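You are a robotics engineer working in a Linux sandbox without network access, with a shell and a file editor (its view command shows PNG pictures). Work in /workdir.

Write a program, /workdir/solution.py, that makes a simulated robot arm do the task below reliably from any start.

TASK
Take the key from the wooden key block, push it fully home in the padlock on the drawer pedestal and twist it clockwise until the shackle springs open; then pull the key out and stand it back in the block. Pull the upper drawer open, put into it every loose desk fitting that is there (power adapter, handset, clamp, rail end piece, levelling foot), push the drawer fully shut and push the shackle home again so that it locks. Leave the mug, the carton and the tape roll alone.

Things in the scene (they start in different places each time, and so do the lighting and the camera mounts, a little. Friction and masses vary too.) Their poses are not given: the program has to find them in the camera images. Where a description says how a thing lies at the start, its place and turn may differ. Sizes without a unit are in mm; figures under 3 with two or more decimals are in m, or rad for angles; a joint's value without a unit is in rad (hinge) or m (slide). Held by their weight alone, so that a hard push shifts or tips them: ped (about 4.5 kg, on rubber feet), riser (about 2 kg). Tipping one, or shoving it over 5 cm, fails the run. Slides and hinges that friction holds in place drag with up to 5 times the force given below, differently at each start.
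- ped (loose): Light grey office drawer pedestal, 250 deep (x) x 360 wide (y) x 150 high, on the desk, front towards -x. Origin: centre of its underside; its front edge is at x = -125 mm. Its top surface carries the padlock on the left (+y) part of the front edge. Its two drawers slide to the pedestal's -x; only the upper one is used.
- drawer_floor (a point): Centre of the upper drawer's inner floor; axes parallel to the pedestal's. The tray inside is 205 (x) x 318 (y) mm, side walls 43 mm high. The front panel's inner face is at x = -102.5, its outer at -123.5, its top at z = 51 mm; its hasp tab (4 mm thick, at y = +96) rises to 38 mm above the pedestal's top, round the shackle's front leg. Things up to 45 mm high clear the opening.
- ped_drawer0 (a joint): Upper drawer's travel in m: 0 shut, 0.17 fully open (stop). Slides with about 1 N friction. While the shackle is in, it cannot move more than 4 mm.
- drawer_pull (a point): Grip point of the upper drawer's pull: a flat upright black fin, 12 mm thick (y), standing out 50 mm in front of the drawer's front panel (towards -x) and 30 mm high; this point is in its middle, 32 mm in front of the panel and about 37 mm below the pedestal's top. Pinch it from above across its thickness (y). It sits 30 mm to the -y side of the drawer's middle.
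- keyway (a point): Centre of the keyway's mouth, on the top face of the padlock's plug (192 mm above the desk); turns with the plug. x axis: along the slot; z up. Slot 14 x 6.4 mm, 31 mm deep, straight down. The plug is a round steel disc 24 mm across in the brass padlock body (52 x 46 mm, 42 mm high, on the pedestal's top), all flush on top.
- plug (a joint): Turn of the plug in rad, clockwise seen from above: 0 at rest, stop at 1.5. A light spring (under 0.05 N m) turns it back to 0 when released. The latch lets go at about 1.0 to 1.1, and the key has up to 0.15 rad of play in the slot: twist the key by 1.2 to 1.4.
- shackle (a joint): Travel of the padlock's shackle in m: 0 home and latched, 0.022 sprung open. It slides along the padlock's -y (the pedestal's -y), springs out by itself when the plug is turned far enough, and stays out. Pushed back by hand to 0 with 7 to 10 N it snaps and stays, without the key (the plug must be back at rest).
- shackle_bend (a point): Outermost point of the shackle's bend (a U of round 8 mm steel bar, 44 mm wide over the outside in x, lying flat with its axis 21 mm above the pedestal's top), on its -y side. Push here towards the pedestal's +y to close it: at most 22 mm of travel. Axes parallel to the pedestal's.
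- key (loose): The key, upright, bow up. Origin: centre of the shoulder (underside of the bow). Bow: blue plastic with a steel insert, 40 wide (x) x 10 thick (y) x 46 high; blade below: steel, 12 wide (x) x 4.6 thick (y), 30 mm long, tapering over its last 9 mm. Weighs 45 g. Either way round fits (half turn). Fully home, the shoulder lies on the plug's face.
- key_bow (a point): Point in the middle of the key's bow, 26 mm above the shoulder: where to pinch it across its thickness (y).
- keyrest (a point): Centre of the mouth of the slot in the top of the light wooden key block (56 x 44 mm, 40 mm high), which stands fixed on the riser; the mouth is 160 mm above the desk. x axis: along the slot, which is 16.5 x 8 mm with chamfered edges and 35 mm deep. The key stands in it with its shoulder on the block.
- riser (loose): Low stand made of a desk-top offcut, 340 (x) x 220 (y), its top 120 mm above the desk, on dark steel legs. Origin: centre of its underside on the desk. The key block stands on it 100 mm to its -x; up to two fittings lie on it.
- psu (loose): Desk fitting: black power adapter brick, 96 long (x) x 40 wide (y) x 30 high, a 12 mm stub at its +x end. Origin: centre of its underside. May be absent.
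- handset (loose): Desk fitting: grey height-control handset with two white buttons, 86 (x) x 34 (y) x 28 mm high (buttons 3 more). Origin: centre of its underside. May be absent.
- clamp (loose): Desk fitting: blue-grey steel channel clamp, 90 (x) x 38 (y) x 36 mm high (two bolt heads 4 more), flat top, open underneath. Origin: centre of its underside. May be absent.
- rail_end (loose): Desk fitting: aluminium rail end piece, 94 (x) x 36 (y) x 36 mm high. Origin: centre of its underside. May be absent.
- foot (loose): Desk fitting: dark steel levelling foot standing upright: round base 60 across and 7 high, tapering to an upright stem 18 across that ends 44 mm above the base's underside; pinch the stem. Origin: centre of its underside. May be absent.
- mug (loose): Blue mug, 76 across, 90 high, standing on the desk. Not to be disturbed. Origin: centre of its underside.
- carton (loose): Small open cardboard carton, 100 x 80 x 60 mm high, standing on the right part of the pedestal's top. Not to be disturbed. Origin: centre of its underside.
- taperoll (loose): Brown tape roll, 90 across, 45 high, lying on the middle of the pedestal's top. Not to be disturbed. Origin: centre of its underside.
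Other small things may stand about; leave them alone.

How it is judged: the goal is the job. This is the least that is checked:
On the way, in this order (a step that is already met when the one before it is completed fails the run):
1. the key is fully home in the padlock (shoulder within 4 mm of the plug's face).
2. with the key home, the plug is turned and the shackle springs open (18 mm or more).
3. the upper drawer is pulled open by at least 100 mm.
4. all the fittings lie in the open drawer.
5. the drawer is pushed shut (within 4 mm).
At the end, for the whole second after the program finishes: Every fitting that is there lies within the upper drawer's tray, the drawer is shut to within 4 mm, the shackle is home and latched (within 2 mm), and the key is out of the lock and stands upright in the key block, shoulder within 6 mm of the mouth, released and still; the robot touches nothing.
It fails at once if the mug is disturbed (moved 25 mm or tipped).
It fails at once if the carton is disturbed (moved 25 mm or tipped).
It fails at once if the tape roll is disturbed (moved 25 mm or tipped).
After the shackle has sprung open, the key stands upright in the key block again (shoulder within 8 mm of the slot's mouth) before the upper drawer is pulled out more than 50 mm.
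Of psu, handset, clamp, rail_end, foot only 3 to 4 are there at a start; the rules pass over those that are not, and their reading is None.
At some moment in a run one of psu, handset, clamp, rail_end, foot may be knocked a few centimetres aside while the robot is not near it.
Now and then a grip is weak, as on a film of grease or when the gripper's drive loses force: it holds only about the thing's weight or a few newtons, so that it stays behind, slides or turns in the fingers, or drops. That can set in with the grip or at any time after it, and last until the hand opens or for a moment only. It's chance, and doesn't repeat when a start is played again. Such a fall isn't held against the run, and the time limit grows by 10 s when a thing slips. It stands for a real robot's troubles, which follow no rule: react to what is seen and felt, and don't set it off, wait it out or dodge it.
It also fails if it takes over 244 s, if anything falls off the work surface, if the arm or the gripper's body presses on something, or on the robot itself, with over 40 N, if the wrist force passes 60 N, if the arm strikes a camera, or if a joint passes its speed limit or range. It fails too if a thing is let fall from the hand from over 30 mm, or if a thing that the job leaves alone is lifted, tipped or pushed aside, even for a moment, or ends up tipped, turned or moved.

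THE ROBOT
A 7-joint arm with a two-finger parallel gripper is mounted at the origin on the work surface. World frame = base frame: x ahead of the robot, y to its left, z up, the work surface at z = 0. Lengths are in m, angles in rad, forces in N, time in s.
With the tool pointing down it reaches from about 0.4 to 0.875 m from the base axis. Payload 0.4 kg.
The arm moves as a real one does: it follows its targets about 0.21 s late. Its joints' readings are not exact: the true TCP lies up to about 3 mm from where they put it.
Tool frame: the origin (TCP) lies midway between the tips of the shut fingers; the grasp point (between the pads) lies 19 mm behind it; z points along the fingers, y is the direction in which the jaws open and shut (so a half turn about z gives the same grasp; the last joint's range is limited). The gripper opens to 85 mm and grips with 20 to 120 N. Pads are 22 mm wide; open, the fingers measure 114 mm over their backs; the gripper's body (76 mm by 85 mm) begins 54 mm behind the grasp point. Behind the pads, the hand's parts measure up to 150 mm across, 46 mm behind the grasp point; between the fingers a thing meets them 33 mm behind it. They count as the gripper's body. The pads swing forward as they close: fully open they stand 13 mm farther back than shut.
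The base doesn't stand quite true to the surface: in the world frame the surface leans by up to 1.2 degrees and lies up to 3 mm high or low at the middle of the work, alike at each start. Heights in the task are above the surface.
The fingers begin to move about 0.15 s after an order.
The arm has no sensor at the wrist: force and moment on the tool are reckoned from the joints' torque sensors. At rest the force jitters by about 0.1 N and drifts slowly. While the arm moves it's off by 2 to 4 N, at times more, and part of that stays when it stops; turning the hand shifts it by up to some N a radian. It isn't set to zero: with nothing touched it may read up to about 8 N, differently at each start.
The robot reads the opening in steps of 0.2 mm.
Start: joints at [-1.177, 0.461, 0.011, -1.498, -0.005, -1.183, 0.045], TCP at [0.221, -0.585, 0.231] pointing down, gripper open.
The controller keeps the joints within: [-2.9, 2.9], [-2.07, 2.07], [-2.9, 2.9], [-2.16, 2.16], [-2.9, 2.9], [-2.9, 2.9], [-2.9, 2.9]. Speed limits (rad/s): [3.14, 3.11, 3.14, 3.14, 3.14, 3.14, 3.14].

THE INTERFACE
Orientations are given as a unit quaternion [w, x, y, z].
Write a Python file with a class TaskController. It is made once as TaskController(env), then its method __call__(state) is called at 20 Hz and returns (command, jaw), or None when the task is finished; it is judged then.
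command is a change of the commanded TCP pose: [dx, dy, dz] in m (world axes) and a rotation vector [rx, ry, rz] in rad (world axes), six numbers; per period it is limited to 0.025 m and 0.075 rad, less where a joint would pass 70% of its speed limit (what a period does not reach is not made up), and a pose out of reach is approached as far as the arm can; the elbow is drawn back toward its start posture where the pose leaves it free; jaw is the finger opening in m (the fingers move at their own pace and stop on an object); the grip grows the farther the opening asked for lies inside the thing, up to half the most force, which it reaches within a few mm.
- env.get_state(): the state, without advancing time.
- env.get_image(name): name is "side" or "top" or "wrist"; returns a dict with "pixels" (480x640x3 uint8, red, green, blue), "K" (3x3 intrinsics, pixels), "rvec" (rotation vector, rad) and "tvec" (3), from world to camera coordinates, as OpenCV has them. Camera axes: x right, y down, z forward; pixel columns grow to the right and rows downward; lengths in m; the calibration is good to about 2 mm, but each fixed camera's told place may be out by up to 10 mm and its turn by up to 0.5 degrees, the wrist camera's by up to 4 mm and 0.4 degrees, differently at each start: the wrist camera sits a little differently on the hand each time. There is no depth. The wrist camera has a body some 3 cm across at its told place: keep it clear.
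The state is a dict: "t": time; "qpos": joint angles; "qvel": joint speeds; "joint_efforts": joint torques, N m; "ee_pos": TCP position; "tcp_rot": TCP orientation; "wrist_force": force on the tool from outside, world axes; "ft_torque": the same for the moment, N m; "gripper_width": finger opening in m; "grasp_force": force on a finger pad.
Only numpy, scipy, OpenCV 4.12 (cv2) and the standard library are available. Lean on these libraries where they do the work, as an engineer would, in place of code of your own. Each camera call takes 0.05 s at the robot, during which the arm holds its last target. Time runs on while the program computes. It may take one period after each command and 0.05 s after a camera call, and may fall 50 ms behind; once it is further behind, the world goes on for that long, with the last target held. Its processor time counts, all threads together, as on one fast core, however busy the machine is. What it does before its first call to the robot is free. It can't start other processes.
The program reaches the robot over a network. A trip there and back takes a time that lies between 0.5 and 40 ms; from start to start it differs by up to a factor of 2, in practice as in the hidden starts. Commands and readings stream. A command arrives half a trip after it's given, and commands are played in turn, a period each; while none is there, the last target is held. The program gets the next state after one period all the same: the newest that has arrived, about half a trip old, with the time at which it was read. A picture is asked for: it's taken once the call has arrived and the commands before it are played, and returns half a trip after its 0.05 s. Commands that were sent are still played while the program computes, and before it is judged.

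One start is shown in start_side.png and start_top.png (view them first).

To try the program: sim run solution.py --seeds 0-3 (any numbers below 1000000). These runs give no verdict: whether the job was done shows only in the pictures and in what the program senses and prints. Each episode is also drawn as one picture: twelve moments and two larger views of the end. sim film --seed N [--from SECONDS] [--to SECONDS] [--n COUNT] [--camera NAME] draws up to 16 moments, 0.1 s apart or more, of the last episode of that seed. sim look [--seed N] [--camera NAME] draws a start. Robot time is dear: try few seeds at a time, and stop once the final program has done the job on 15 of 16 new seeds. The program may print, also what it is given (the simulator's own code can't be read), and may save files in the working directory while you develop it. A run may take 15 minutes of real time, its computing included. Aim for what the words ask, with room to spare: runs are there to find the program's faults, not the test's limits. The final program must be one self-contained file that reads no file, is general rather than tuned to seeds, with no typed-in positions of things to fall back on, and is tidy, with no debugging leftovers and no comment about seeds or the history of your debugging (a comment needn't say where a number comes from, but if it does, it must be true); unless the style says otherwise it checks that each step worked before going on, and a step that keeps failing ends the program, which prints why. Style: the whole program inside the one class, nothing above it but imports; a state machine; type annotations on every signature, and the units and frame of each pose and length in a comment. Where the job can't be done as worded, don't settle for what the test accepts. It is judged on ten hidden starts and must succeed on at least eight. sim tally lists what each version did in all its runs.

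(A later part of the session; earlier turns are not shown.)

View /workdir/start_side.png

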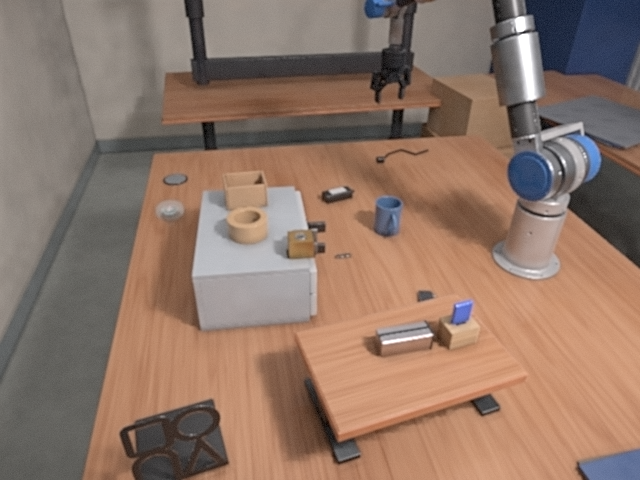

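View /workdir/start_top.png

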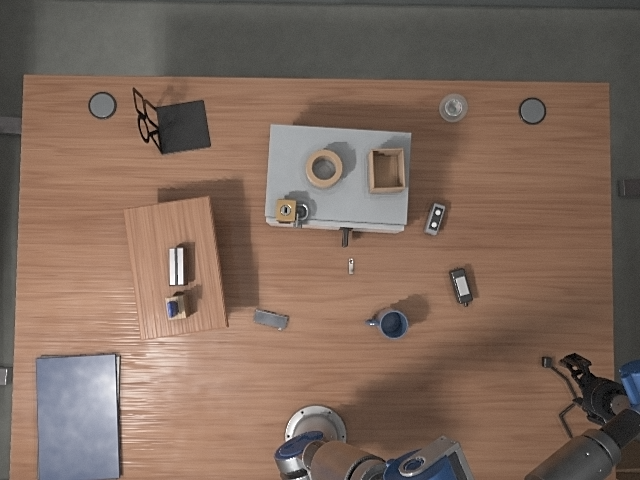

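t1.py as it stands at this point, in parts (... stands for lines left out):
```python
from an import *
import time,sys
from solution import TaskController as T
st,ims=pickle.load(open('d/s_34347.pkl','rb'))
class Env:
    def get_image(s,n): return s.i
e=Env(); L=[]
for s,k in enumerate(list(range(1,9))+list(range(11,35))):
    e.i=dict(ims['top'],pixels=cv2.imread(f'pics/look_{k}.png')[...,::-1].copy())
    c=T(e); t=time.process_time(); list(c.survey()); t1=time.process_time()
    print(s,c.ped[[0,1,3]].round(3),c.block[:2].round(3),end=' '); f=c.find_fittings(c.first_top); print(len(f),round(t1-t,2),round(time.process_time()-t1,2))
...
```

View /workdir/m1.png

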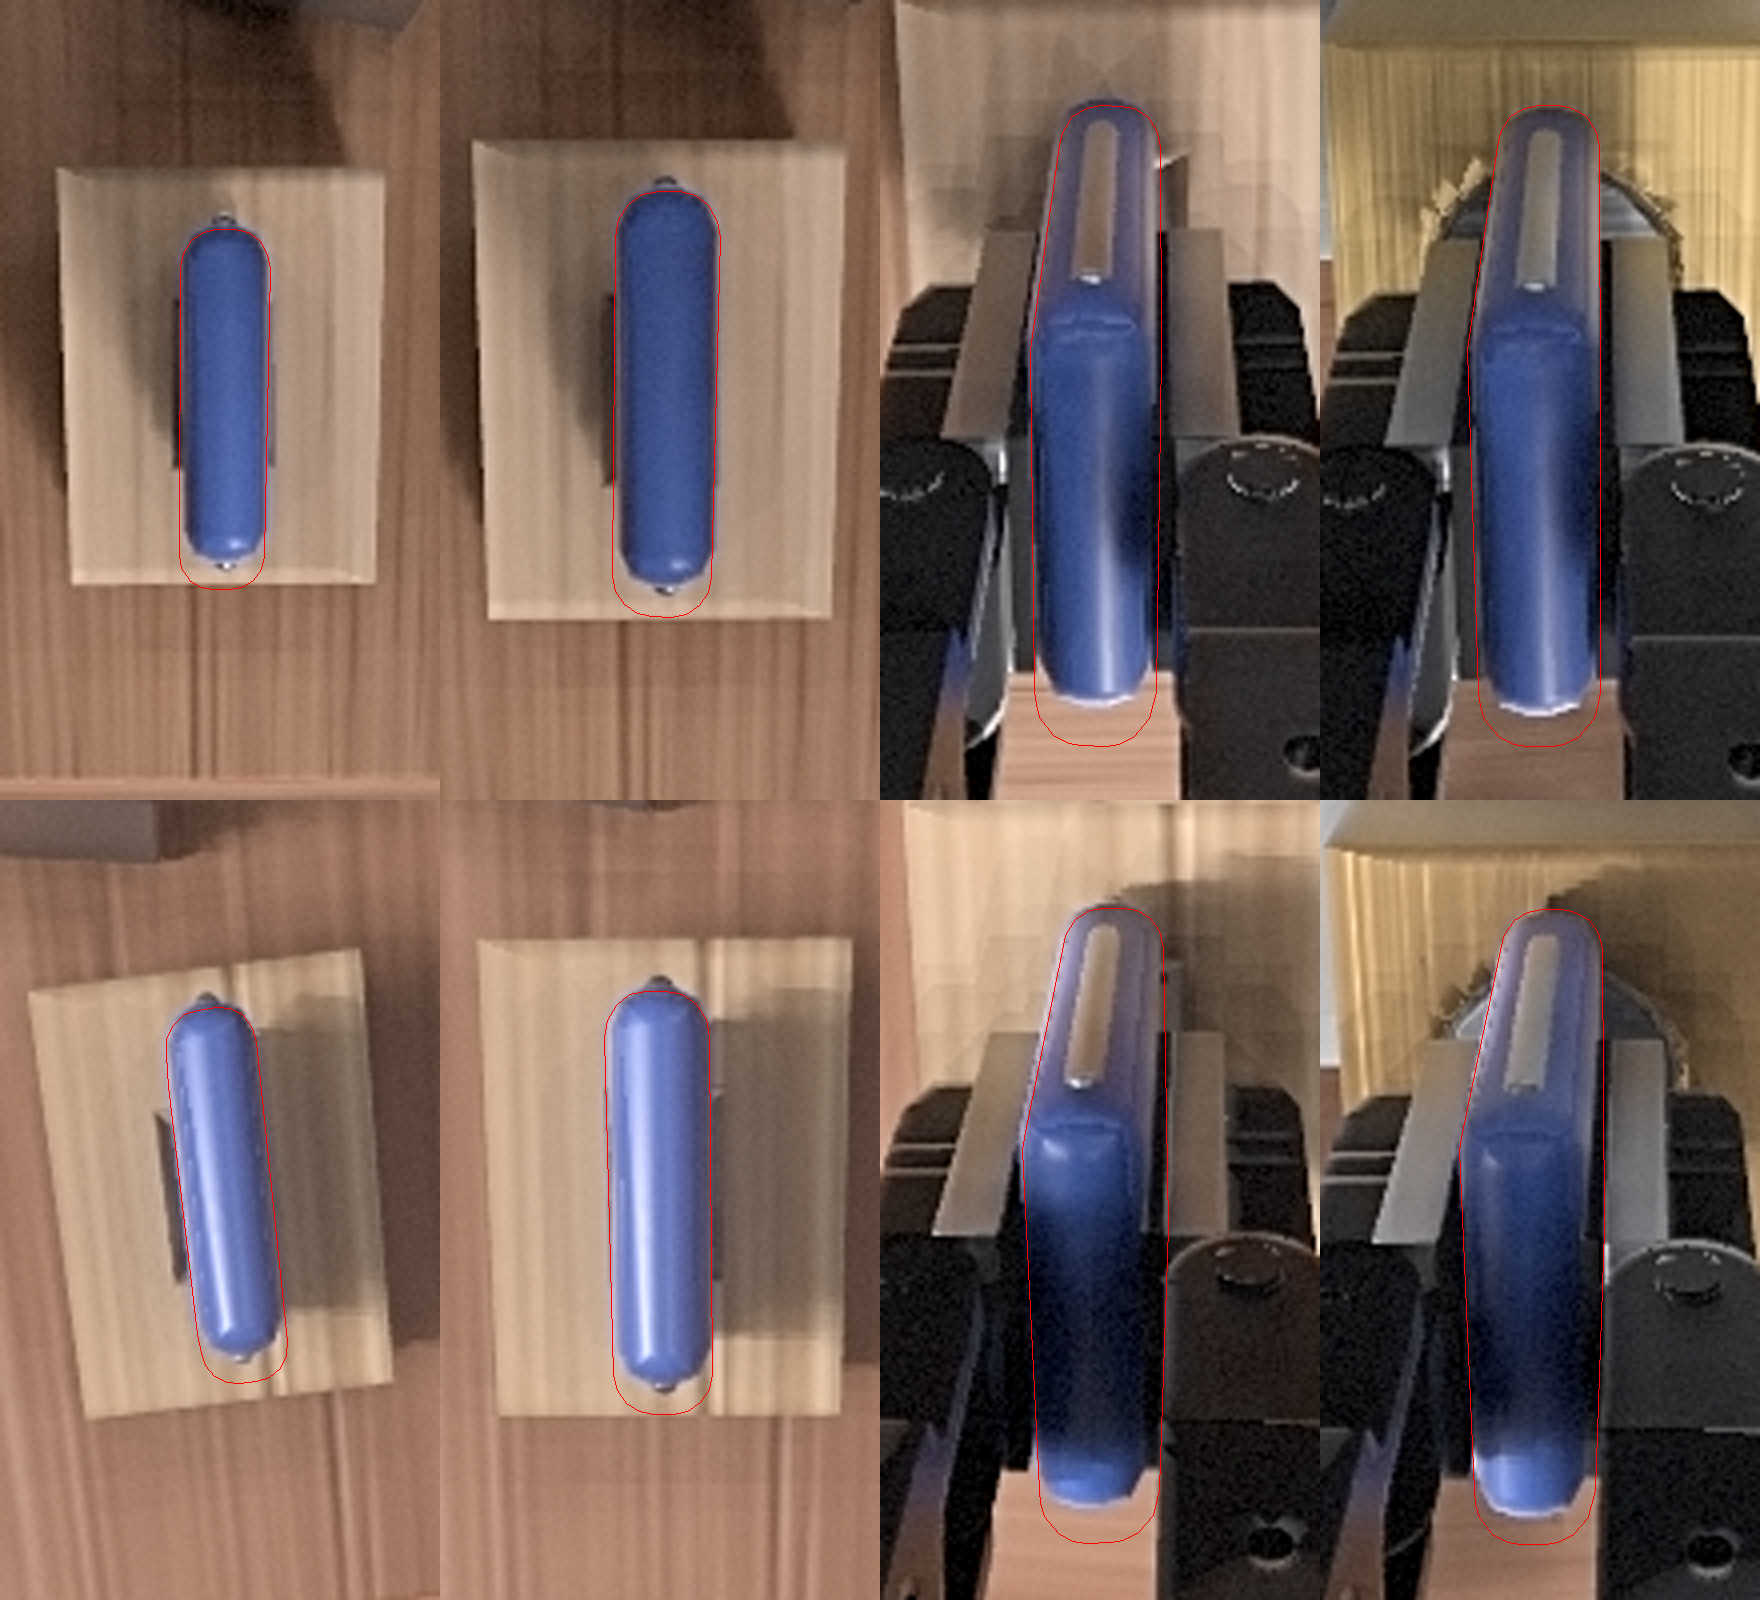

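```bash
cd /workdir; cat > e2.py <<'E'
from ed import *
meth('bow_shape','''
    def bow_shape(self) -> np.ndarray:
        """Points (m, key frame) whose hull is the key's bow with its rounded edges."""
        ball = self.corners(*[(-1.0, -0.4, 0.0, 0.4, 1.0)] * 3)
        ball = ball[np.abs(ball).max(axis=1) == 1]
        ball *= 0.004 / np.linalg.norm(ball, axis=1, keepdims=True)
        centres = np.vstack([self.corners((-0.0155, 0.0155), (-0.001, 0.001), (0.004, 0.028)),
                             self.corners((-0.0145, 0.0145), (-0.001, 0.001), (0.042,))])
        return (centres[:, None] + ball).reshape(-1, 3)
''')
sub('(self.coolness(rgb) + 0.14) / 0.07','(self.coolness(rgb) + 0.155) / 0.06')
sub('return (mean(solid, radius < 0) ** 3 - mean(solid, (radius > 0) & (radius < 0.02)))[None]',
'''dull = solid * (self.blueness(rgb) < 0.035)
            return (mean(dull, radius < 0) ** 2 - mean(solid, (radius > 0.003) & (radius < 0.015)))[None]''')
sub('''    def fit_keyway(''','''    def key_marks(self, view: View) -> np.ndarray | None:
        """Bearings (rad, in the tool's x-z plane, from the camera) of the two ends of the held key's blue top."""
        x, y = np.meshgrid(np.arange(0.06, -0.06, -0.0002), np.linspace(-0.001, 0.001, 5))
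        spots = self.project(view, self.pos + np.dstack([x, y, np.full_like(x, -0.02)]) @ self.rot.as_matrix().T)
        blue = gaussian_filter1d(np.nan_to_num(self.blueness(self.sample(view.pixels, spots))).mean(axis=0), 2)
        span = np.flatnonzero(blue > 0.09)
        if len(span) < 30:
            return None
        slope = np.gradient(blue)
        ends = [np.argmax(sign * slope * (np.abs(np.arange(len(blue)) - end) < 10)) for sign, end in ((1, span[0]), (-1, span[-1]))]
        camera = self.rot.inv().apply(view.place - self.pos)
        return np.arctan2(x[0, ends] - camera[0], -0.02 - camera[2])

    def fit_keyway(''')
E
python3 e2.py; cat > t3.py <<'E'
from an import *
for n in (34347,14561):
  L,I,k=run(n); c=ctl(k)
  print(c.find_standing_key(view(c,I,16.5),c.block)-c.block)
  for t,s,cam,i in I:
    if 20<t<42 and cam=='wrist':
      v=view(c,I,t); v0=c.remount(v,-c.mount)
      Rt=v0.axes@np.array([[-0.0004,-0.9513,-0.3082],[1.,-0.0005,0.0004],[-0.0006,-0.3082,0.9513]]).T; c.rot=R.from_matrix(Rt); c.pos=v0.place-Rt@[0.0787,0.0083,-0.1429]
      print(round(t,1),s,c.key_marks(v))
  t=[x[0] for x in I if x[1]=='check_tray'][0]; v=view(c,I,t)
  print([(nm,c.match_fitting(v,nm,c.on_ped([-.09,-.125,.085]),(.09,.17),.002)) for nm in c.FITTINGS])
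E
python3 t3.py; python3 t1.py | grep -E "psu|Try" | sed 's/\[[^p]*psu/psu/'
```

```text
key share 0.9051724137931034
[-0.0002 -0.0001 -0.0001  0.0039]
20.7 take_key [-0.5008 -0.7404]
22.8 take_key [-0.5008 -0.7404]
27.0 insert_key [-0.5021 -0.7423]
30.5 insert_key [-0.5021 -0.7423]
33.7 twist_key [-0.5021 -0.7368]
36.5 twist_key [-0.5021 -0.7423]
41.4 return_key [-0.5008 -0.7404]
[('psu', (0.8289250102736119, array([ 0.5063, -0.1206,  0.0842, -0.1309]))), ('handset', (0.7254611220589815, array([ 0.5163, -0.0166,  0.0842, -0.1309]))), ('clamp', (0.2646479248081346, array([0.4283, 0.0974, 0.0842, 1.309 ]))), ('rail_end', (0.8889726781390029, array([ 0.5263,  0.0874,  0.0842, -0.1309]))), ('foot', (0.48401209712028503, array([0.5003, 0.0994, 0.0842, 0.    ])))]
key share 0.991304347826087
[-0.0004 -0.0001 -0.0001  0.0066]
20.9 take_key [-0.4983 -0.7361]
23.0 take_key [-0.4983 -0.7361]
27.1 insert_key [-0.4971 -0.7361]
30.7 insert_key [-0.4971 -0.7379]
33.8 twist_key [-0.4996 -0.7388]
36.6 twist_key [-0.4983 -0.7379]
41.5 return_key [-0.4996 -0.7361]
[('psu', (0.38697851548805196, array([ 0.5325, -0.0064,  0.0841,  1.309 ]))), ('handset', (0.6655997170459375, array([ 0.5345, -0.1524,  0.0841,  0.    ]))), ('clamp', (0.5068691583296481, array([ 0.5385, -0.0824,  0.0841, -0.1309]))), ('rail_end', (0.5932776310896288, array([ 0.5425, -0.0144,  0.0841, -0.1309]))), ('foot', (0.5443353652954102, array([0.5445, 0.0556, 0.0841, 0.    ])))]
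0 psu [0.95 0.17] handset [0.74 0.14] clamp [0.33 0.17] rail_end [0.19 0.77] foot [0.41 0.43] 3 0.07 3.42
1 psu [0.43 0.29] handset [0.77 0.19] clamp [0.55 0.22] rail_end [0.52 0.82] foot [0.47 0.73] 4 0.05 3.42
2 psu [0.47 0.04] handset [0.8  0.11] clamp [0.65 0.1 ] rail_end [0.22 0.08] foot [0.43 0.73] 3 0.05 3.36
3 psu [0.89 0.23] handset [0.36 0.23] clamp [0.66 0.19] rail_end [0.26 0.72] foot [0.47 0.67] 4 0.05 3.36
4 psu [0.89 0.04] handset [0.38 0.09] clamp [0.69 0.1 ] rail_end [0.26 0.05] foot [0.47 0.6 ] 3 0.05 3.39
5 psu [0.89 0.09] handset [0.3  0.13] clamp [0.73 0.17] rail_end [0.26 0.06] foot [0.46 0.75] 3 0.05 3.5
6 psu [0.5  0.25] handset [0.78 0.2 ] clamp [0.76 0.19] rail_end [0.19 0.87] foot [0.39 0.51] 4 0.05 3.48
7 psu [0.43 0.23] handset [0.77 0.19] clamp [0.66 0.22] rail_end [0.22 0.88] foot [0.45 0.5 ] 3 0.05 3.47
8 psu [0.78 0.22] handset [0.23 0.25] clamp [0.21 0.22] rail_end [0.29 0.79] foot [0.43 0.76] 3 0.04 3.37
9 psu [0.42 0.17] handset [0.67 0.15] clamp [0.65 0.16] rail_end [0.49 0.78] foot [0.43 0.38] 3 0.05 3.36
10 psu [0.32 0.26] handset [0.75 0.22] clamp [0.33 0.18] rail_end [0.18 0.81] foot [0.4  0.53] 3 0.05 3.28
11 psu [0.39 0.22] handset [0.76 0.2 ] clamp [0.3  0.17] rail_end [0.24 0.77] foot [0.47 0.52] 3 0.05 3.21
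12 psu [0.46 0.25] handset [0.7  0.18] clamp [0.74 0.19] rail_end [0.23 0.93] foot [0.48 0.83] 4 0.05 3.31
13 psu [0.85 0.22] handset [0.8  0.22] clamp [0.41 0.17] rail_end [0.23 0.84] foot [0.49 0.74] 4 0.05 3.31
14 psu [0.85 0.11] handset [0.34 0.13] clamp [0.68 0.17] rail_end [0.25 0.07] foot [0.44 0.78] 3 0.06 3.31
15 psu [0.88 0.21] handset [0.33 0.21] clamp [0.7  0.22] rail_end [0.25 0.89] foot [0.39 0.57] 4 0.05 3.32
16 psu [0.38 0.1 ] handset [0.87 0.12] clamp [0.64 0.16] rail_end [0.26 0.06] foot [0.45 0.59] 3 0.05 3.2
17 psu [0.33 0.21] handset [0.83 0.17] clamp [0.6 0.2] rail_end [0.22 0.87] foot [0.47 0.81] 4 0.04 3.19
18 psu [0.41 0.27] handset [0.85 0.22] clamp [0.39 0.17] rail_end [0.27 0.8 ] foot [0.44 0.62] 3 0.04 3.3
19 psu [0.48 0.18] handset [0.34 0.2 ] clamp [0.74 0.17] rail_end [0.41 0.73] foot [0.61 0.46] 3 0.05 3.21
20 psu [0.39 0.2 ] handset [0.37 0.23] clamp [0.77 0.19] rail_end [0.2  0.93] foot [0.41 0.8 ] 3 0.05 3.15
21 psu [0.45 0.21] handset [0.33 0.24] clamp [0.73 0.17] rail_end [0.3  0.92] foot [0.33 0.55] 3 0.05 3.29
22 psu [0.42 0.23] handset [0.74 0.22] clamp [0.79 0.23] rail_end [0.21 0.78] foot [0.46 0.8 ] 4 0.05 3.21
23 psu [0.32 0.24] handset [0.33 0.21] clamp [0.64 0.19] rail_end [0.24 0.88] foot [0.43 0.68] 3 0.05 3.24
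24 psu [0.34 0.18] handset [0.78 0.16] clamp [0.77 0.17] rail_end [0.23 0.79] foot [0.41 0.68] 4 0.05 3.34
25 psu [0.37 0.22] handset [0.78 0.23] clamp [0.6  0.22] rail_end [0.26 0.8 ] foot [0.45 0.57] 4 0.05 3.34
26 psu [0.76 0.27] handset [0.84 0.25] clamp [0.32 0.19] rail_end [0.61 0.89] foot [0.45 0.58] 4 0.05 3.34
27 psu [0.82 0.06] handset [0.74 0.07] clamp [0.7  0.07] rail_end [0.19 0.05] foot [0.39 0.13] 3 0.04 3.3
28 psu [0.5  0.29] handset [0.78 0.25] clamp [0.77 0.2 ] rail_end [0.18 0.89] foot [0.4  0.51] 5 0.05 3.29
29 psu [0.37 0.22] handset [0.85 0.21] clamp [0.72 0.18] rail_end [0.22 0.78] foot [0.43 0.69] 4 0.05 3.34
30 psu [0.49 0.18] handset [0.81 0.18] clamp [0.77 0.17] rail_end [0.2  0.84] foot [0.45 0.39] 3 0.05 3.37
31 psu [0.44 0.31] handset [0.82 0.26] clamp [0.69 0.23] rail_end [0.27 0.9 ] foot [0.39 0.72] 4 0.05 3.37
```

```bash
cd /workdir; cat > e3.py <<'E'
from ed import *
sub('''((-0.027, -0.012), (-0.299, 0.049), (0.085, 0.143))''','''((-0.0285, -0.012), (-0.299, 0.049), (0.078, 0.136))
    PADLOCK = ((-0.026, 0.026), (-0.080, 0.023), (0.150, 0.192))  # with the shackle sprung
    HASP = ((-0.045, -0.008), (-0.035, -0.025), (0.136, 0.188))
    TRAY = ((-0.007, 0.198), (-0.284, 0.034), (0.085, 0.128))  # inside''')
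sub('''    TRAY_FRONT = np.array([-0.006, -0.125, 0.092])  # middle of the tray floor's front edge\n''','')
sub('TRAVEL_Z = 0.26','TRAVEL_Z = 0.27')
sub('''    KEY_GRIP = 0.009  # m, from the key's shoulder up to the TCP
''','''    KEY_GRIP = 0.009  # m, from the key's shoulder up to the TCP
    KEY_MARKS = np.array([[0.0195, 0.0, 0.038], [-0.017, 0.0, 0.0435]])  # m, key frame: ends of its blue top
    GRASP = np.array([0.0, 0.0, -0.019])  # m, tool frame: between the pads
''')
sub('''        self.width = self.OPEN  # m, jaw opening as read
''','''        self.tare = np.zeros(3)  # N, desk frame: the force read with nothing touched
        self.width = self.OPEN  # m, jaw opening as read
''')
sub('''        self.key = np.zeros(4)  # pose of the key's shoulder where it last stood
''','''        self.keyway = np.zeros(4)  # pose of the keyway's mouth
        self.slot = self.block  # pose of the slot that the key was last put to: block or keyway
        self.marks: np.ndarray | None = None  # rad, tool frame: see key_marks, as first gripped
        self.sprung = False
''')
sub('''        self.slots: dict[str, float] = {}  # m, ped frame: y of each fitting's place in the tray
        self.held = ""
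''','''        self.stowed: dict[str, np.ndarray] = {}  # pose of the underside of each fitting in the tray
        self.doubtful: set[str] = set()  # loose fittings that have not been seen clearly yet
        self.mug = np.zeros((0, 3))  # m, desk frame: points on the mug
        self.name = ""  # the fitting being dealt with
        self.pinch = 0.0  # m, jaw opening at the last grip
        self.last_held = np.zeros(3)  # m, desk frame: the TCP when the jaws last stood at that opening
        self.in_hand = np.zeros(3)  # m, tool frame: underside of the fitting held
''')
sub('''        return next(self.machine, None)''','''        if self.jaw < self.pinch and self.holds():
            self.last_held = self.pos
        return next(self.machine, None)''')
sub('''        self.ped = np.r_[ped[:3], edges[3]]
''','''        self.ped, self.keyway = np.r_[ped[:3], edges[3]], np.r_[keyway, edges[3]]
''')
sub('self.block = self.key = block','self.block = self.slot = block')
s=open('solution.py').read()
a=s.index('    def take_key'); b=s.index('    # ------------------------------------------------------------------ motion')
s=s[:a]+'''    def take_key(self) -> State:
        """Grips the key where it stands, in the block or in the padlock."""
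        key = yield from self.inspect_slot(self.slot)
        if key is None:
            return "find_key"
        self.jaw = 0.035
        grip = key[:3] + [0, 0, self.KEY_GRIP]
        yield from self.move(np.r_[grip[:2], self.goal[2]])
        yield from self.zero()
        if not (yield from self.push(grip, 0.07, 10.0)):
            yield from self.align()
            if (yield from self.close(0.010)):
                self.marks = self.key_marks(self.look("wrist"))
                return "twist_key" if self.slot is self.keyway and not self.sprung else "draw_key"
        self.retry("the fingers missed the key")
        yield from self.release(0.035)
        return "take_key"

    def draw_key(self) -> State:
        """Pulls the key straight up. If it has moved in the fingers, the block sets it right again."""
        stuck = yield from self.push(self.goal + [0, 0, self.BLADE], 0.04, 25.0)
        if stuck:
            self.retry("the key sticks in its slot")
            yield from self.release(0.035)
            return "take_key"
        yield from self.rise()
        yield from self.settle()
        if not self.holds():
            return "find_key"
        return "return_key" if self.sprung or self.key_slip().any() else "insert_key"

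    def insert_key(self) -> State:
        trouble = "the key does not go home in the padlock"
        if (yield from self.feed_key(self.keyway, self.tries[trouble])):
            if not self.key_slip().any():
                return "twist_key"
            yield from self.release(0.035)
            return "take_key"
        if not self.holds():
            return "find_key"
        self.retry(trouble, 6)
        return "draw_key"

    def twist_key(self) -> State:
        yield from self.move(self.goal, self.down(self.keyway[3] - 1.35), pace=0.8)
        yield from self.settle()
        self.sprung = self.shackle_travel(self.look("wrist")) > 0.015
        yield from self.move(self.goal, self.down(self.keyway[3]), pace=0.9)
        yield from self.settle()
        if not self.sprung:
            self.retry("the shackle did not spring open")
        elif self.holds() and not self.key_slip().any():
            return "draw_key"
        yield from self.release(0.035)
        return "take_key"

    def return_key(self) -> State:
        trouble = "the key does not go into its block"
        if (yield from self.feed_key(self.block, self.tries[trouble])):
            yield from self.release(0.035)
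            return "check_key"
        if not self.holds():
            return "find_key"
        self.retry(trouble, 6)
        return "draw_key"

    def check_key(self) -> State:
        if (yield from self.inspect_slot(self.block)) is None:
            return "find_key"
        return "list_fittings" if self.sprung else "take_key"

    def find_key(self) -> State:
        """Looks for a key that has left the fingers."""
        self.retry("the key slipped away", 4)
        for slot in (self.slot, self.block if self.slot is self.keyway else self.keyway):
            if (yield from self.inspect_slot(slot)) is not None:
                self.slot = slot
                return "check_key" if slot is self.block else "take_key"
        raise self.Abort("the key stands neither in its block nor in the padlock")

    def list_fittings(self) -> State:
        top = self.first_top._replace(place=self.first_top.place + self.top_shift)
        found = self.find_fittings(top, list(self.FITTINGS))
        self.loose = {name: pose for name, (_, pose) in found.items()}
        self.doubtful = {name for name, (score, _) in found.items() if score < 0.62}
        self.mug = self.find_mug(top)
        print(found, self.mug.mean(axis=0))
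        yield from self.wait(self.PERIOD)
        return "open_drawer"

    def open_drawer(self) -> State:
        travel = self.DRAWER_TRAVEL
        while np.linalg.norm(self.on_ped(self.PULL - [travel, 0, 0])[:2]) < self.REACH[0] - 0.02:
            travel -= 0.002
        if (yield from self.grip_pull()):
            yield from self.push(self.on_ped(self.PULL - [travel, 0, 0]), 0.08, 20.0)
            yield from self.settle()
        yield from self.release(0.04)
        yield from self.measure_drawer()
        if self.drawer < travel - 0.008:
            self.retry("the drawer did not come open")
            return "open_drawer"
        return "find_fitting"

    def find_fitting(self) -> State:
        """Takes a close look at the next fitting, which may have been knocked since it was last seen."""
        if not self.loose:
            return "check_tray"
        _, name = min((np.linalg.norm(pose[:2] - self.goal[:2]), name) for name, pose in self.loose.items())
        self.name = name
        yield from self.hover(self.loose[name], 0.24 + self.loose[name][2] / 3, 0.0)
        view = self.look("wrist")
        score, pose = self.match_fitting(view, name, self.loose[name][:3], (0.15, 0.15), 0.002)
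        print(name, round(score, 2), pose, "moved", (pose - self.loose[name])[:2])
        if score > 0.5:
            _, self.loose[name] = self.match_fitting(view, name, pose[:3], (0.065, 0.065), 0.001,
                                                     pose[3] + np.linspace(-0.1, 0.1, 9))
            self.doubtful.discard(name)
            return "pick_fitting"
        if name in self.doubtful:
            del self.loose[name]
            return "find_fitting"
        return "search_fitting"

    def search_fitting(self) -> State:
        self.retry(f"the {self.name} is not where it should be")
        yield from self.hover(self.last_held, 0.3, 0.0)
        self.look("wrist")
        yield from self.hover(np.array([0.35, -0.55]), 0.3, 0.0)
        found = self.find_fittings(self.look("top"), [self.name])
        if not found:
            raise self.Abort("lost")
        self.loose[self.name] = found[self.name][1]
        return "find_fitting"

    def pick_fitting(self) -> State:
        fitting, pose = self.FITTINGS[self.name], self.loose[self.name]
        room, grip, rot, self.jaw = self.plan_grip(fitting, pose)
        print("room", room, grip - pose[:3], rot.as_euler("ZYX"), self.jaw)
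        opening = self.jaw
        above = grip - rot.apply([0, 0, 0.045])
        yield from self.move(np.r_[above[:2], 0.23], rot)
        yield from self.move(above)
        yield from self.zero()
        if not (yield from self.push(grip, 0.05, 10.0)) and (yield from self.close(fitting.pinch)):
            self.in_hand = rot.inv().apply(pose[:3] - self.pos) * [1, 0, 1]
            return "place_fitting"
        self.retry(f"the fingers missed the {self.name}")
        yield from self.release(opening)
        yield from self.move(above)
        return "find_fitting"

    def place_fitting(self) -> State:
        spot = self.plan_place(self.FITTINGS[self.name], self.goal)
        rot = self.down(spot[3])
        tcp = spot[:3] - rot.apply(self.in_hand)
        past_padlock = self.in_frame(self.ped, self.goal)[1] > self.TRAY[1][0]
        carry = (0.22 if past_padlock else 0.175) + self.in_hand[2]
        yield from self.rise(carry)
        yield from self.wait(0.15)
        if self.holds():
            yield from self.move(np.r_[tcp[:2], carry], rot)
            yield from self.zero()
        if self.holds() and not (yield from self.push(tcp + [0, 0, 0.03], 0.08, 7.0)):
            yield from self.push(tcp - [0, 0, 0.006], 0.018, 5.0)
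        print("placed", self.pos - tcp, self.in_frame(self.ped, spot[:3]))
        if not self.holds():
            return "search_fitting"
        yield from self.release(self.pinch + 0.014)
        del self.loose[self.name]
        self.stowed[self.name] = spot
        return "find_fitting"

    def check_tray(self) -> State:
        yield from self.hover(self.on_ped([-self.drawer / 2, np.mean(self.TRAY[1]), 0]), 0.24, self.ped[3])
        view = self.look("wrist")
        for name, pose in self.stowed.items():
            score, seen = self.match_fitting(view, name, pose[:3], (0.08, 0.08), 0.002)
            print(name, round(score, 2), seen - pose)
        return "shut_drawer"

    def shut_drawer(self) -> State:
        if (yield from self.grip_pull()):
            near = self.on_ped(self.PULL - [min(0.008, self.drawer), 0, 0])
            if not (yield from self.push(near, 0.07, 16.0)):
                yield from self.push(self.goal + self.yaw_matrix(self.ped[3]) @ [0.016, 0, 0], 0.01, 12.0)
        yield from self.release(0.04)
        yield from self.measure_drawer()
        if self.drawer > 0.003:
            self.retry("the drawer did not shut")
            return "shut_drawer"
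        return "lock_shackle"

    def lock_shackle(self) -> State:
        """Pushes the shackle home with the back of the shut fingers."""
        trouble = "the shackle did not latch"
        self.jaw = 0.0
        home = self.SHACKLE_BEND - [0, 0.011, 0.011]  # m, ped frame: the TCP with the shackle home
        start = self.on_ped(home - [0, self.SHACKLE_TRAVEL + 0.008, 0])
        yield from self.move(np.r_[start[:2], 0.22], self.down(self.ped[3]))
        yield from self.move(start + [0, 0, 0.022])
        yield from self.zero()
        if not (yield from self.push(start, 0.04, 10.0)):
            yield from self.push(self.on_ped(home + [0, 0.018, 0]), 0.015, 15.0 + 2 * self.tries[trouble])
            yield from self.move(start)
        yield from self.hover(self.on_ped(self.SHACKLE_BEND), 0.235, self.ped[3])
        if self.shackle_travel(self.look("wrist")) > 0.005:
            self.retry(trouble)
            return "shut_drawer"
        return "done"

    # ------------------------------------------------------------------ handling

    def inspect_slot(self, slot: np.ndarray) -> Generator[Command, None, np.ndarray | None]:
        """Looks straight down on a slot (a pose); the pose of the key's shoulder if it stands there."""
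        yield from self.hover(slot, slot[2] + 0.068, slot[3])
        pose, share = self.fit_outline([self.look("wrist")], self.bow_shape(), slot, [0.01, 0.01, 2e-4, 0.3],
                                       self.key_blue, (12, 6, 3))
        print("key", round(share, 2), pose - slot)
        return pose if share > 0.6 else None

    def key_slip(self) -> np.ndarray:
        """How far the held key has slid along the tool's z (m) and turned about its y (rad)."""
        def bearings(slip: np.ndarray) -> np.ndarray:
            shoulder, rot = self.key_in_hand(slip)
            x, _, z = (shoulder + rot.apply(self.KEY_MARKS) - self.rot.inv().apply(view.place - self.pos)).T
            return np.arctan2(x, z)

        def misfit(slip: np.ndarray) -> np.ndarray:
            return bearings(slip) - bearings(np.zeros(2)) - (marks - self.marks)

        view = self.look("wrist")
        marks = self.key_marks(view)
        if marks is None or self.marks is None or np.abs(marks - self.marks).max() < 0.011:
            return np.zeros(2)
        print("key slip", marks - self.marks)
        return least_squares(misfit, np.zeros(2), x_scale=[0.01, 0.3], bounds=([-0.02, -0.6], [0.035, 0.6])).x

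    def key_in_hand(self, slip: np.ndarray) -> tuple[np.ndarray, Rotation]:
        """The key's shoulder (m) and axes in the tool frame, after a slip as key_slip gives it."""
        turn = Rotation.from_rotvec([0.0, slip[1], 0.0])
        return self.GRASP + turn.apply([0, 0, self.KEY_GRIP + slip[0]] - self.GRASP), turn * self.down(0.0)

    def feed_key(self, slot: np.ndarray, attempt: int) -> Check:
        """Carries the key to a slot (a pose) and pushes it in; True if its shoulder lies on the mouth."""
        self.slot = slot
        yield from self.move(np.r_[slot[:2], self.TRAVEL_Z], self.down(slot[3]))
        yield from self.settle()
        if not self.holds():
            return False
        shoulder, axes = self.key_in_hand(self.key_slip())
        yield from self.lower_key(slot, shoulder, axes, attempt)
        shoulder, _ = self.key_in_hand(self.key_slip())
        gap = (self.pos + self.rot.apply(shoulder))[2] - slot[2]
        print("gap", round(gap, 4), self.force - self.tare)
        return self.holds() and gap < 0.004

    def lower_key(self, slot: np.ndarray, shoulder: np.ndarray, axes: Rotation, attempt: int) -> Motion:
        """Lowers a key, held with that shoulder (m) and axes in the tool frame, into a slot until it stops."""
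        nudges = np.array([[0, 0], [2, 0], [-2, 0], [0, 1.5], [0, -1.5], [4, 0], [-4, 0]]) / 1000  # m, slot frame
        rot = Rotation.from_rotvec([0, 0, slot[3]]) * axes.inv()
        home = self.from_frame(slot, np.r_[nudges[attempt], 0]) - rot.apply(shoulder)
        yield from self.move(home + [0, 0, self.BLADE + 0.006], rot, pace=0.7)
        yield from self.align()
        self.tare = self.force
        if (yield from self.push(home - [0, 0, 0.005], 0.012, 9.0)):
            yield self.step(self.goal + [0, 0, 0.0008], rot)
        yield from self.wait(0.3)

    def grip_pull(self) -> Check:
        pull = self.on_ped(self.PULL - [self.drawer, 0, 0])
        yield from self.rise(0.23)
        self.jaw = 0.04
        yield from self.move(np.r_[pull[:2], 0.22], self.down(self.ped[3]))
        yield from self.move(pull + [0, 0, 0.04])
        yield from self.zero()
        return not (yield from self.push(pull, 0.06, 10.0)) and (yield from self.close(0.012))

    def measure_drawer(self) -> Motion:
        """Updates the drawer's travel from a view of its front panel."""
        yield from self.hover(self.on_ped([-0.02, np.mean(self.TRAY[1]), 0]), 0.24, self.ped[3])
        self.drawer = self.drawer_travel(self.look("wrist"))

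    # ------------------------------------------------------------------ room for the hand

    def solid(self, pose: np.ndarray, spans: Sequence[Sequence[float]]) -> np.ndarray:
        """Points (m, desk frame) filling a box that spans x, y and z (m) in the frame of a pose."""
        steps = [np.linspace(low, high, int((high - low) / 0.012) + 2) for low, high in spans]
        return self.from_frame(pose, np.stack(np.meshgrid(*steps), axis=-1).reshape(-1, 3))

    def obstacles(self, near: np.ndarray, within: float) -> np.ndarray:
        """Points (m, desk frame) within (m) of near on all but the fitting being dealt with."""
        drawer = np.r_[self.on_ped([-self.drawer, 0, 0]), self.ped[3]]
        (front, back), (right, left), heights = self.TRAY
        parts = [self.mug, self.solid(self.ped, self.PED_BODY), self.solid(self.ped, self.PADLOCK),
                 self.solid(drawer, self.PANEL), self.solid(drawer, self.HASP),
                 self.solid(drawer, ((front, back), (right - 0.007, right), heights)),
                 self.solid(drawer, ((front, back), (left, left + 0.007), heights)),
                 self.solid(self.block, ((-0.02, 0.02), (-0.005, 0.005), (0.0, 0.046))),
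                 self.solid(self.block, ((-0.028, 0.028), (-0.022, 0.022), (-0.04, 0.0)))]
        if near[2] < self.RISER_Z - 0.02:
            parts.append(self.solid(self.block, ((-0.07, 0.27), (-0.11, 0.11), (-0.06, -0.04))))
        for name, pose in (self.loose | self.stowed).items():
            length, width, face, pinch, _ = self.FITTINGS[name]
            if name != self.name:
                parts.append(self.solid(pose, ((-length / 2, length / 2), (-width / 2, width / 2), (0, face))))
                parts.append(self.solid(pose, ((-0.009, 0.009), (-0.009, 0.009), (0, 0.044))))
        points = np.vstack(parts)
        return points[np.linalg.norm(points[:, :2] - near[:2], axis=1) < within]

    @staticmethod
    def room(points: np.ndarray, tcp: np.ndarray, rot: Rotation, opening: float) -> float:
        """Least distance (m; negative inside) of points (m, desk frame) from the hand at tcp with that opening (m)."""
        x, y, z = rot.inv().apply(np.vstack([points - tcp, [0, 0, -1]])).T
        depths = [0.0, 0.015, 0.04, 0.05, 0.095, 0.112, 0.125]  # m behind the TCP
        half_y = np.r_[opening / 2 + np.array([0.008, 0.012, 0.016, 0.033]), 0.07, 0.07, 0.045]
        hand = np.max([np.abs(x) - np.interp(-z, [0.03, 0.04, 0.068, 0.073], [0.012, 0.02, 0.02, 0.04]),
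                       np.abs(y) - np.interp(-z, depths, half_y), z], axis=0)
        camera = np.max([np.abs(x - 0.065) - 0.032, np.abs(y) - 0.026, z + 0.125], axis=0)
        return float(min(hand.min(), camera.min()))

    def plan_grip(self, fitting: Fitting, pose: np.ndarray) -> tuple[float, np.ndarray, Rotation, float]:
        """The plainest grip with room round the hand: room (m), TCP (m, desk frame), axes and opening (m)."""
        points = self.obstacles(pose[:3], 0.14)
        round_ = fitting.length == fitting.width
        yaws = np.linspace(-1.5, 1.5, 11) if round_ else [self.half_turn(pose[3])]
        shifts = [0.0] if round_ else [0.0, 0.012, -0.012, 0.024, -0.024]  # m along the fitting
        best, best_merit = None, -np.inf
        for yaw, shift, roll, gap in product(yaws, shifts, np.linspace(-0.3, 0.3, 7), (0.018, 0.012)):
            rot = self.down(yaw, 0.0, roll)
            opening = fitting.pinch + gap + 0.02 * abs(roll)
            pads = self.from_frame(pose, [shift, 0, fitting.tips + 0.012 + opening / 2 * abs(roll)])
            tcp = pads + rot.apply([0, 0, 0.012])
            room = self.room(points, tcp, rot, opening)
            merit = min(room, 0.01) - 0.03 * abs(roll) - 0.12 * abs(shift) - 0.001 * abs(yaw) + 0.2 * gap
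            if merit > best_merit:
                best, best_merit = (room, tcp, rot, opening), merit
        return best

    def plan_place(self, fitting: Fitting, source: np.ndarray) -> np.ndarray:
        """Pose in the tray, on the side of source (m, desk frame), with room for the fitting and the fingers."""
        (front, _), (right, left), (floor, _) = self.TRAY
        x = (front - self.drawer + self.PADLOCK[0][0]) / 2
        points = self.obstacles(self.on_ped([x, (right + left) / 2, floor]), 0.2)
        points = points[np.abs(self.in_frame(self.ped, points)[:, 0] - x) < 0.11]
        best, best_merit = None, -np.inf
        for y in np.arange(right + 0.035, left - 0.03, 0.004):
            spot = np.r_[self.on_ped([x, y, floor]), self.ped[3]]
            beside = np.abs(self.in_frame(spot, points)[:, :2]) - [fitting.length / 2, fitting.width / 2]
            room = min(beside.max(axis=1).min(),
                       self.room(points, spot[:3] + [0, 0, fitting.tips], self.down(spot[3]), fitting.pinch + 0.014))
            merit = min(room, 0.009) - 0.005 * np.linalg.norm(spot[:2] - source[:2])
            if merit > best_merit:
                best, best_merit = spot, merit
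        return best

'''+s[b:]
open('solution.py','w').write(s)
meth('hover','''
    def zero(self) -> Motion:
        """Lets the free hand come to rest and notes what force it reads."""
        yield from self.settle()
        self.tare = self.force

    def hover(self, spot: np.ndarray, height: float, yaw: float) -> Motion:
        """Opens the empty hand and puts its camera straight above spot, the TCP at height (m, desk frame)."""
        rot = self.down(yaw)
        tcp = spot[:2] - rot.apply([0.079, 0.008, 0.0])[:2]  # the camera's place (m, tool frame)
        tcp *= max(1.0, self.REACH[0] / np.linalg.norm(tcp))
        yield from self.rise(min(height, self.TRAVEL_Z) - 0.01)
        self.jaw = self.OPEN
        yield from self.move(np.r_[tcp, height], rot)
        yield from self.settle()
''')
meth('push','''
    def push(self, goal: np.ndarray, speed: float, limit: float) -> Check:
        """Moves to goal (m, desk frame) at speed (m/s), giving way to side forces.

        Stops and returns True if more than limit (N) resists.
        """
        start, give = self.goal, np.zeros(3)
        length = max(np.linalg.norm(goal - start), 1e-9)
        along = (goal - start) / length
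        count = int(np.ceil(length / speed / self.PERIOD))
        for index in range(1, count + 6):
            yield self.step(start + (goal - start) * min(1.0, index / count) + give, self.goal_rot)
            load = self.force - self.tare
            if -load @ along > limit or np.linalg.norm(load) > 38.0:
                yield self.step(self.goal - along * np.clip((self.goal - self.pos) @ along, 0.0, 0.02), self.goal_rot)
                return True
            side = load - along * (load @ along)
            give = np.clip(give + 1.2e-5 * (side - np.clip(side, -4.0, 4.0)), -0.005, 0.005)
        return False
''')
meth('close','''
    def close(self, thickness: float) -> Check:
        """Grips, slowly at the end; True if a thing of about that thickness (m) is between the pads."""
        for self.jaw in np.linspace(min(self.jaw, thickness + 0.008), thickness - 0.004, 6):
            yield from self.wait(self.PERIOD)
        self.jaw = 0.0
        yield from self.settle()
        self.pinch = self.width
        return abs(self.width - thickness) < 0.005
''')
meth('holds','''
    def holds(self) -> bool:
        """Whether the jaws still stand as they did at the last grip."""
        return abs(self.width - self.pinch) < 0.004
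''')
meth('find_standing_key','')
meth('foreign','''
    def key_blue(self, rgb: np.ndarray) -> np.ndarray:
        """Blueness that is flat over all that is not blue."""
        return np.maximum(self.blueness(rgb), -0.02)

    @staticmethod
    def foreign(rgb: np.ndarray) -> np.ndarray:
        """0 on every wood and where nothing is seen, rising to 1 on grey and blue things."""
        warmth = (rgb @ np.float32([1, 1, -2])) / (rgb @ np.float32([1, 1, 2]) + 20)
        return np.nan_to_num(np.clip((0.115 - warmth) / 0.045, 0, 1))
''')
meth('drawer_travel','''
    def drawer_travel(self, view: View) -> float:
        """The travel (m), from where the desk's wood ends and the drawer's front panel begins."""
        middle = self.on_ped([self.PANEL[0][0] - 0.085, np.mean(self.TRAY[1]), self.PANEL[2][1]])
        rgb, places = self.plan(view, np.r_[middle, self.ped[3]], (0.1, 0.09), 0.0005)
        profile = np.ma.median(np.ma.masked_invalid(self.coolness(rgb[::4])), axis=0).filled(np.nan)
        rise = np.nan_to_num(gaussian_filter1d(profile, 2, order=1))
        edges, _ = find_peaks(rise, height=0.011)
        if len(edges) == 0:
            raise self.Abort("the drawer's front panel is not in sight")
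        travel = self.PANEL[0][0] - self.in_frame(self.ped, places[0, edges[0]])[0]
        print("drawer", round(travel, 4), rise[edges])
        return float(travel)
''')
sub('from scipy.spatial','from scipy.signal import find_peaks\nfrom scipy.spatial')
sub('mean(dull, radius < 0) ** 2 - mean(solid, (radius > 0.003) & (radius < 0.015))','mean(dull, np.clip(-radius, 0, 0.012)) ** 2 - mean(solid, (radius > 0.001) & (radius < 0.013))')
meth('match_fitting','''
    def match_fitting(self, view: View, name: str, near: np.ndarray, half: Sequence[float], cell: float,
                      yaws: np.ndarray = np.radians(np.arange(-90, 90, 7.5)),
                      allowed: Callable[[np.ndarray], np.ndarray] | None = None) -> tuple[float, np.ndarray]:
        """Score and pose of the best match for an upright fitting in a plan round near (m, desk frame)."""
        face = self.FITTINGS[name].face
        rgb, places = self.plan(view, np.r_[near + [0, 0, face], 0.0], half, cell)
        scores = self.score_fitting(rgb, name, cell, yaws) * (1 if allowed is None else allowed(places - [0, 0, face]))
        turn, row, column = np.unravel_index(scores.argmax(), scores.shape)
        return float(scores.max()), np.r_[places[row, column, :2], near[2], 0.0 if name == "foot" else yaws[turn]]
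''')
meth('find_fittings','''
    def find_fittings(self, view: View, names: list[str]) -> dict[str, tuple[float, np.ndarray]]:
        """Score and pose of those fittings that the top view may show upright on the desk or the riser."""
        def allowed(places: np.ndarray) -> np.ndarray:
            radius = np.linalg.norm(places[..., :2], axis=-1)
            free = (np.abs(self.ground(places) - places[..., 2]) < 0.01) & (radius > 0.37) & (radius < self.REACH[1])
            for other, (_, pose) in found.items():
                half = np.array(self.FITTINGS[other][:2]) / 2 + 0.008
                free &= (np.abs(self.in_frame(pose, places)[..., :2]) > half).any(axis=-1)
            return free

        def best_match(name: str) -> tuple[float, np.ndarray]:
            riser = self.from_frame(self.block, [0.1, 0.0, self.RISER_Z - self.BLOCK_Z])
            areas = ((np.array([0.52, 0.0, self.ped[2]]), (0.34, 0.65), 0.003), (riser, (0.22, 0.19), 0.0025))
            return max((self.match_fitting(view, name, *area, allowed=allowed) for area in areas), key=itemgetter(0))

        found: dict[str, tuple[float, np.ndarray]] = {}
        matches = [(*best_match(name), name) for name in names if name != "foot"]
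        for score, pose, name in sorted(matches, key=itemgetter(0), reverse=True):
            if score > 0.42 and not allowed(pose[:3]):
                score, pose = best_match(name)
            if score > 0.42:
                found[name] = score, pose
        # The foot has no markings, so it is only sought where no other fitting lies.
        if "foot" in names and (foot := best_match("foot"))[0] > 0.35:
            found["foot"] = foot
        return found

    def find_mug(self, view: View) -> np.ndarray:
        """Points (m, desk frame) on the mug and its handle, from the top view."""
        rgb, places = self.desk_plan(view, 0.075, 0.003)
        blue = (np.nan_to_num(self.coolness(rgb), nan=-1) > -0.02).astype(np.float32)
        radius = np.hypot(*np.meshgrid(*[np.arange(-20, 21) * 0.003] * 2))
        ring = (radius < 0.038) / np.sum(radius < 0.038) - (radius > 0.045) / np.sum(radius > 0.045)
        column, row = cv2.minMaxLoc(cv2.filter2D(blue * (1 + (self.blueness(rgb) > 0.02)), -1, ring))[3]
        offsets = places - places[row, column]
        distance = np.linalg.norm(offsets, axis=2)
        body, handle = places[distance < 0.039][::3], places[(blue > 0) & (distance < 0.068)][::3]
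        return np.vstack([part * [1, 1, 0] + [0, 0, z] for part, z in ((body, 0.09), (handle, 0.072), (handle, 0.04))])
''')
sub('from typing','from operator import itemgetter\nfrom typing')
E
python3 e3.py; cat > t1.py <<'E'
from an import *
import time,sys
from solution import TaskController as T
st,ims=pickle.load(open('d/s_34347.pkl','rb'))
def one(a):
    s,k=a; e=Env(); cv2.setNumThreads(1)
    e.i=dict(ims['top'],pixels=cv2.imread(f'pics/look_{k}.png')[...,::-1].copy())
    c=T(e); list(c.survey()); t1=time.process_time()
    f=c.find_fittings(c.first_top,list(c.FITTINGS)); c.mug=c.find_mug(c.first_top); c.loose={n:p for n,(_,p) in f.items()}; c.drawer=.16; t2=time.process_time(); o=[]
    for n in f:
        c.name=n; r,g,ro,j=c.plan_grip(c.FITTINGS[n],c.loose[n]); o.append('%s %.2f r%d roll%.1f'%(n,f[n][0],min(r*1e3,99),(ro.as_euler('ZYX')[2])%(2*np.pi)-np.pi))
    return s,c.mug.mean(0)[:2].round(2).tolist(),o,round(t2-t1,1),round(time.process_time()-t2,2)
from multiprocessing import Pool
for r in Pool(4).map(one,list(enumerate(list(range(1,9))+list(range(11,35))))): print(*r)
E
OMP_NUM_THREADS=1 python3 t1.py
```

```text
0 [0.31, -0.21] ['psu 0.95 r45 roll0.0', 'rail_end 0.78 r43 roll0.0', 'handset 0.74 r37 roll0.0', 'foot 0.55 r9 roll0.0'] 3.1 0.03
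1 [0.33, -0.26] ['rail_end 0.79 r34 roll0.0', 'handset 0.77 r27 roll0.0', 'clamp 0.54 r11 roll0.2', 'psu 0.43 r-39 roll0.0', 'foot 0.84 r20 roll0.0'] 3.2 0.04
2 [0.36, -0.19] ['handset 0.79 r99 roll0.0', 'clamp 0.64 r7 roll0.0', 'psu 0.47 r-39 roll0.0', 'foot 0.95 r99 roll0.0'] 3.1 0.03
3 [0.33, -0.21] ['psu 0.89 r15 roll0.0', 'rail_end 0.74 r30 roll0.0', 'clamp 0.65 r24 roll0.0', 'foot 0.87 r20 roll0.0'] 3.2 0.03
4 [0.32, -0.19] ['psu 0.89 r57 roll0.0', 'clamp 0.68 r72 roll0.0', 'foot 0.89 r99 roll0.0'] 3.1 0.02
5 [0.38, -0.27] ['psu 0.89 r34 roll0.0', 'clamp 0.72 r31 roll0.0', 'foot 0.93 r99 roll0.0'] 3.2 0.02
6 [0.36, -0.17] ['rail_end 0.86 r34 roll0.0', 'handset 0.78 r32 roll0.0', 'clamp 0.76 r41 roll0.0', 'psu 0.50 r-23 roll0.3', 'foot 0.80 r21 roll0.0'] 3.1 0.04
7 [0.32, -0.24] ['rail_end 0.85 r35 roll0.0', 'handset 0.76 r29 roll0.0', 'clamp 0.65 r34 roll0.0', 'psu 0.43 r-37 roll0.0', 'foot 0.54 r9 roll0.0'] 3.1 0.04
8 [0.32, -0.2] ['psu 0.78 r99 roll0.0', 'rail_end 0.78 r33 roll0.0', 'foot 0.90 r19 roll0.0'] 3.2 0.02
9 [0.33, -0.21] ['rail_end 0.79 r28 roll0.0', 'handset 0.68 r39 roll0.0', 'clamp 0.64 r41 roll0.0', 'foot 0.41 r-37 roll0.0'] 3.2 0.03
10 [0.37, -0.22] ['rail_end 0.78 r29 roll0.0', 'handset 0.75 r99 roll0.0', 'foot 0.80 r17 roll0.0'] 3.2 0.02
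11 [0.34, -0.29] ['handset 0.76 r48 roll0.0', 'rail_end 0.74 r31 roll0.0', 'foot 0.82 r17 roll0.0'] 3.2 0.02
12 [0.34, -0.27] ['rail_end 0.85 r32 roll0.0', 'clamp 0.73 r59 roll0.0', 'handset 0.70 r28 roll0.0', 'psu 0.46 r0 roll0.0', 'foot 0.95 r28 roll0.0'] 3.1 0.04
13 [0.37, -0.28] ['psu 0.87 r34 roll0.0', 'handset 0.79 r26 roll0.0', 'rail_end 0.79 r33 roll0.0', 'foot 0.94 r24 roll0.0'] 3.1 0.03
14 [0.4, -0.17] ['psu 0.85 r99 roll0.0', 'clamp 0.67 r54 roll0.0', 'foot 0.95 r99 roll0.0'] 3.2 0.02
15 [0.37, -0.23] ['psu 0.88 r21 roll0.0', 'rail_end 0.87 r33 roll0.0', 'clamp 0.69 r15 roll0.0', 'foot 0.86 r20 roll0.0'] 3.2 0.03
16 [0.34, -0.29] ['handset 0.87 r31 roll0.0', 'clamp 0.63 r36 roll0.0', 'foot 0.88 r99 roll0.0'] 3.1 0.02
17 [0.37, -0.23] ['rail_end 0.90 r23 roll0.0', 'handset 0.82 r31 roll0.0', 'clamp 0.59 r38 roll0.0', 'foot 0.95 r25 roll0.0'] 3.2 0.03
18 [0.38, -0.27] ['handset 0.85 r18 roll0.0', 'rail_end 0.82 r32 roll0.0', 'foot 0.79 r16 roll0.0'] 3.2 0.02
19 [0.31, -0.2] ['clamp 0.74 r99 roll0.0', 'rail_end 0.74 r34 roll0.0', 'psu 0.48 r-39 roll0.0', 'foot 0.78 r21 roll0.0'] 3.2 0.03
20 [0.32, -0.2] ['rail_end 0.90 r34 roll0.0', 'clamp 0.76 r55 roll0.0', 'foot 0.94 r25 roll0.0'] 3.2 0.02
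21 [0.35, -0.2] ['rail_end 0.89 r30 roll0.0', 'clamp 0.73 r99 roll0.0', 'psu 0.45 r14 roll0.0', 'foot 0.87 r22 roll0.0'] 3.2 0.03
22 [0.33, -0.22] ['clamp 0.77 r24 roll0.0', 'rail_end 0.75 r33 roll0.0', 'handset 0.74 r37 roll0.0', 'psu 0.42 r-11 roll0.0', 'foot 0.89 r26 roll0.0'] 3.2 0.04
23 [0.37, -0.25] ['rail_end 0.88 r31 roll0.0', 'clamp 0.63 r99 roll0.0', 'foot 0.90 r26 roll0.0'] 3.2 0.02
24 [0.37, -0.24] ['rail_end 0.81 r34 roll0.0', 'handset 0.80 r53 roll0.0', 'clamp 0.76 r26 roll0.0', 'foot 0.94 r26 roll0.0'] 3.2 0.03
25 [0.36, -0.28] ['handset 0.77 r27 roll0.0', 'rail_end 0.72 r28 roll0.0', 'clamp 0.59 r34 roll0.0', 'foot 0.83 r26 roll0.0'] 3.3 0.03
26 [0.33, -0.17] ['rail_end 0.84 r32 roll0.0', 'handset 0.84 r25 roll0.0', 'psu 0.78 r11 roll0.0', 'foot 0.82 r20 roll0.0'] 3.2 0.03
27 [0.37, -0.24] ['psu 0.83 r24 roll0.0', 'handset 0.73 r25 roll0.0', 'clamp 0.69 r33 roll0.0', 'foot 0.57 r11 roll0.0'] 3.3 0.03
28 [0.32, -0.23] ['rail_end 0.81 r24 roll0.0', 'handset 0.79 r32 roll0.0', 'clamp 0.76 r28 roll0.0', 'psu 0.50 r-26 roll-0.3', 'foot 0.75 r11 roll0.0'] 3.2 0.04
29 [0.33, -0.25] ['handset 0.85 r45 roll0.0', 'rail_end 0.76 r34 roll0.0', 'clamp 0.71 r84 roll0.0', 'foot 0.92 r15 roll0.0'] 3.3 0.03
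30 [0.37, -0.25] ['rail_end 0.83 r39 roll0.0', 'handset 0.81 r55 roll0.0', 'clamp 0.76 r27 roll0.0', 'psu 0.49 r-39 roll0.0', 'foot 0.37 r-38 roll0.0'] 3.2 0.04
31 [0.34, -0.19] ['rail_end 0.90 r28 roll0.0', 'handset 0.82 r21 roll0.0', 'clamp 0.68 r28 roll0.0', 'psu 0.44 r-37 roll0.0', 'foot 0.81 r17 roll0.0'] 3.3 0.04
```

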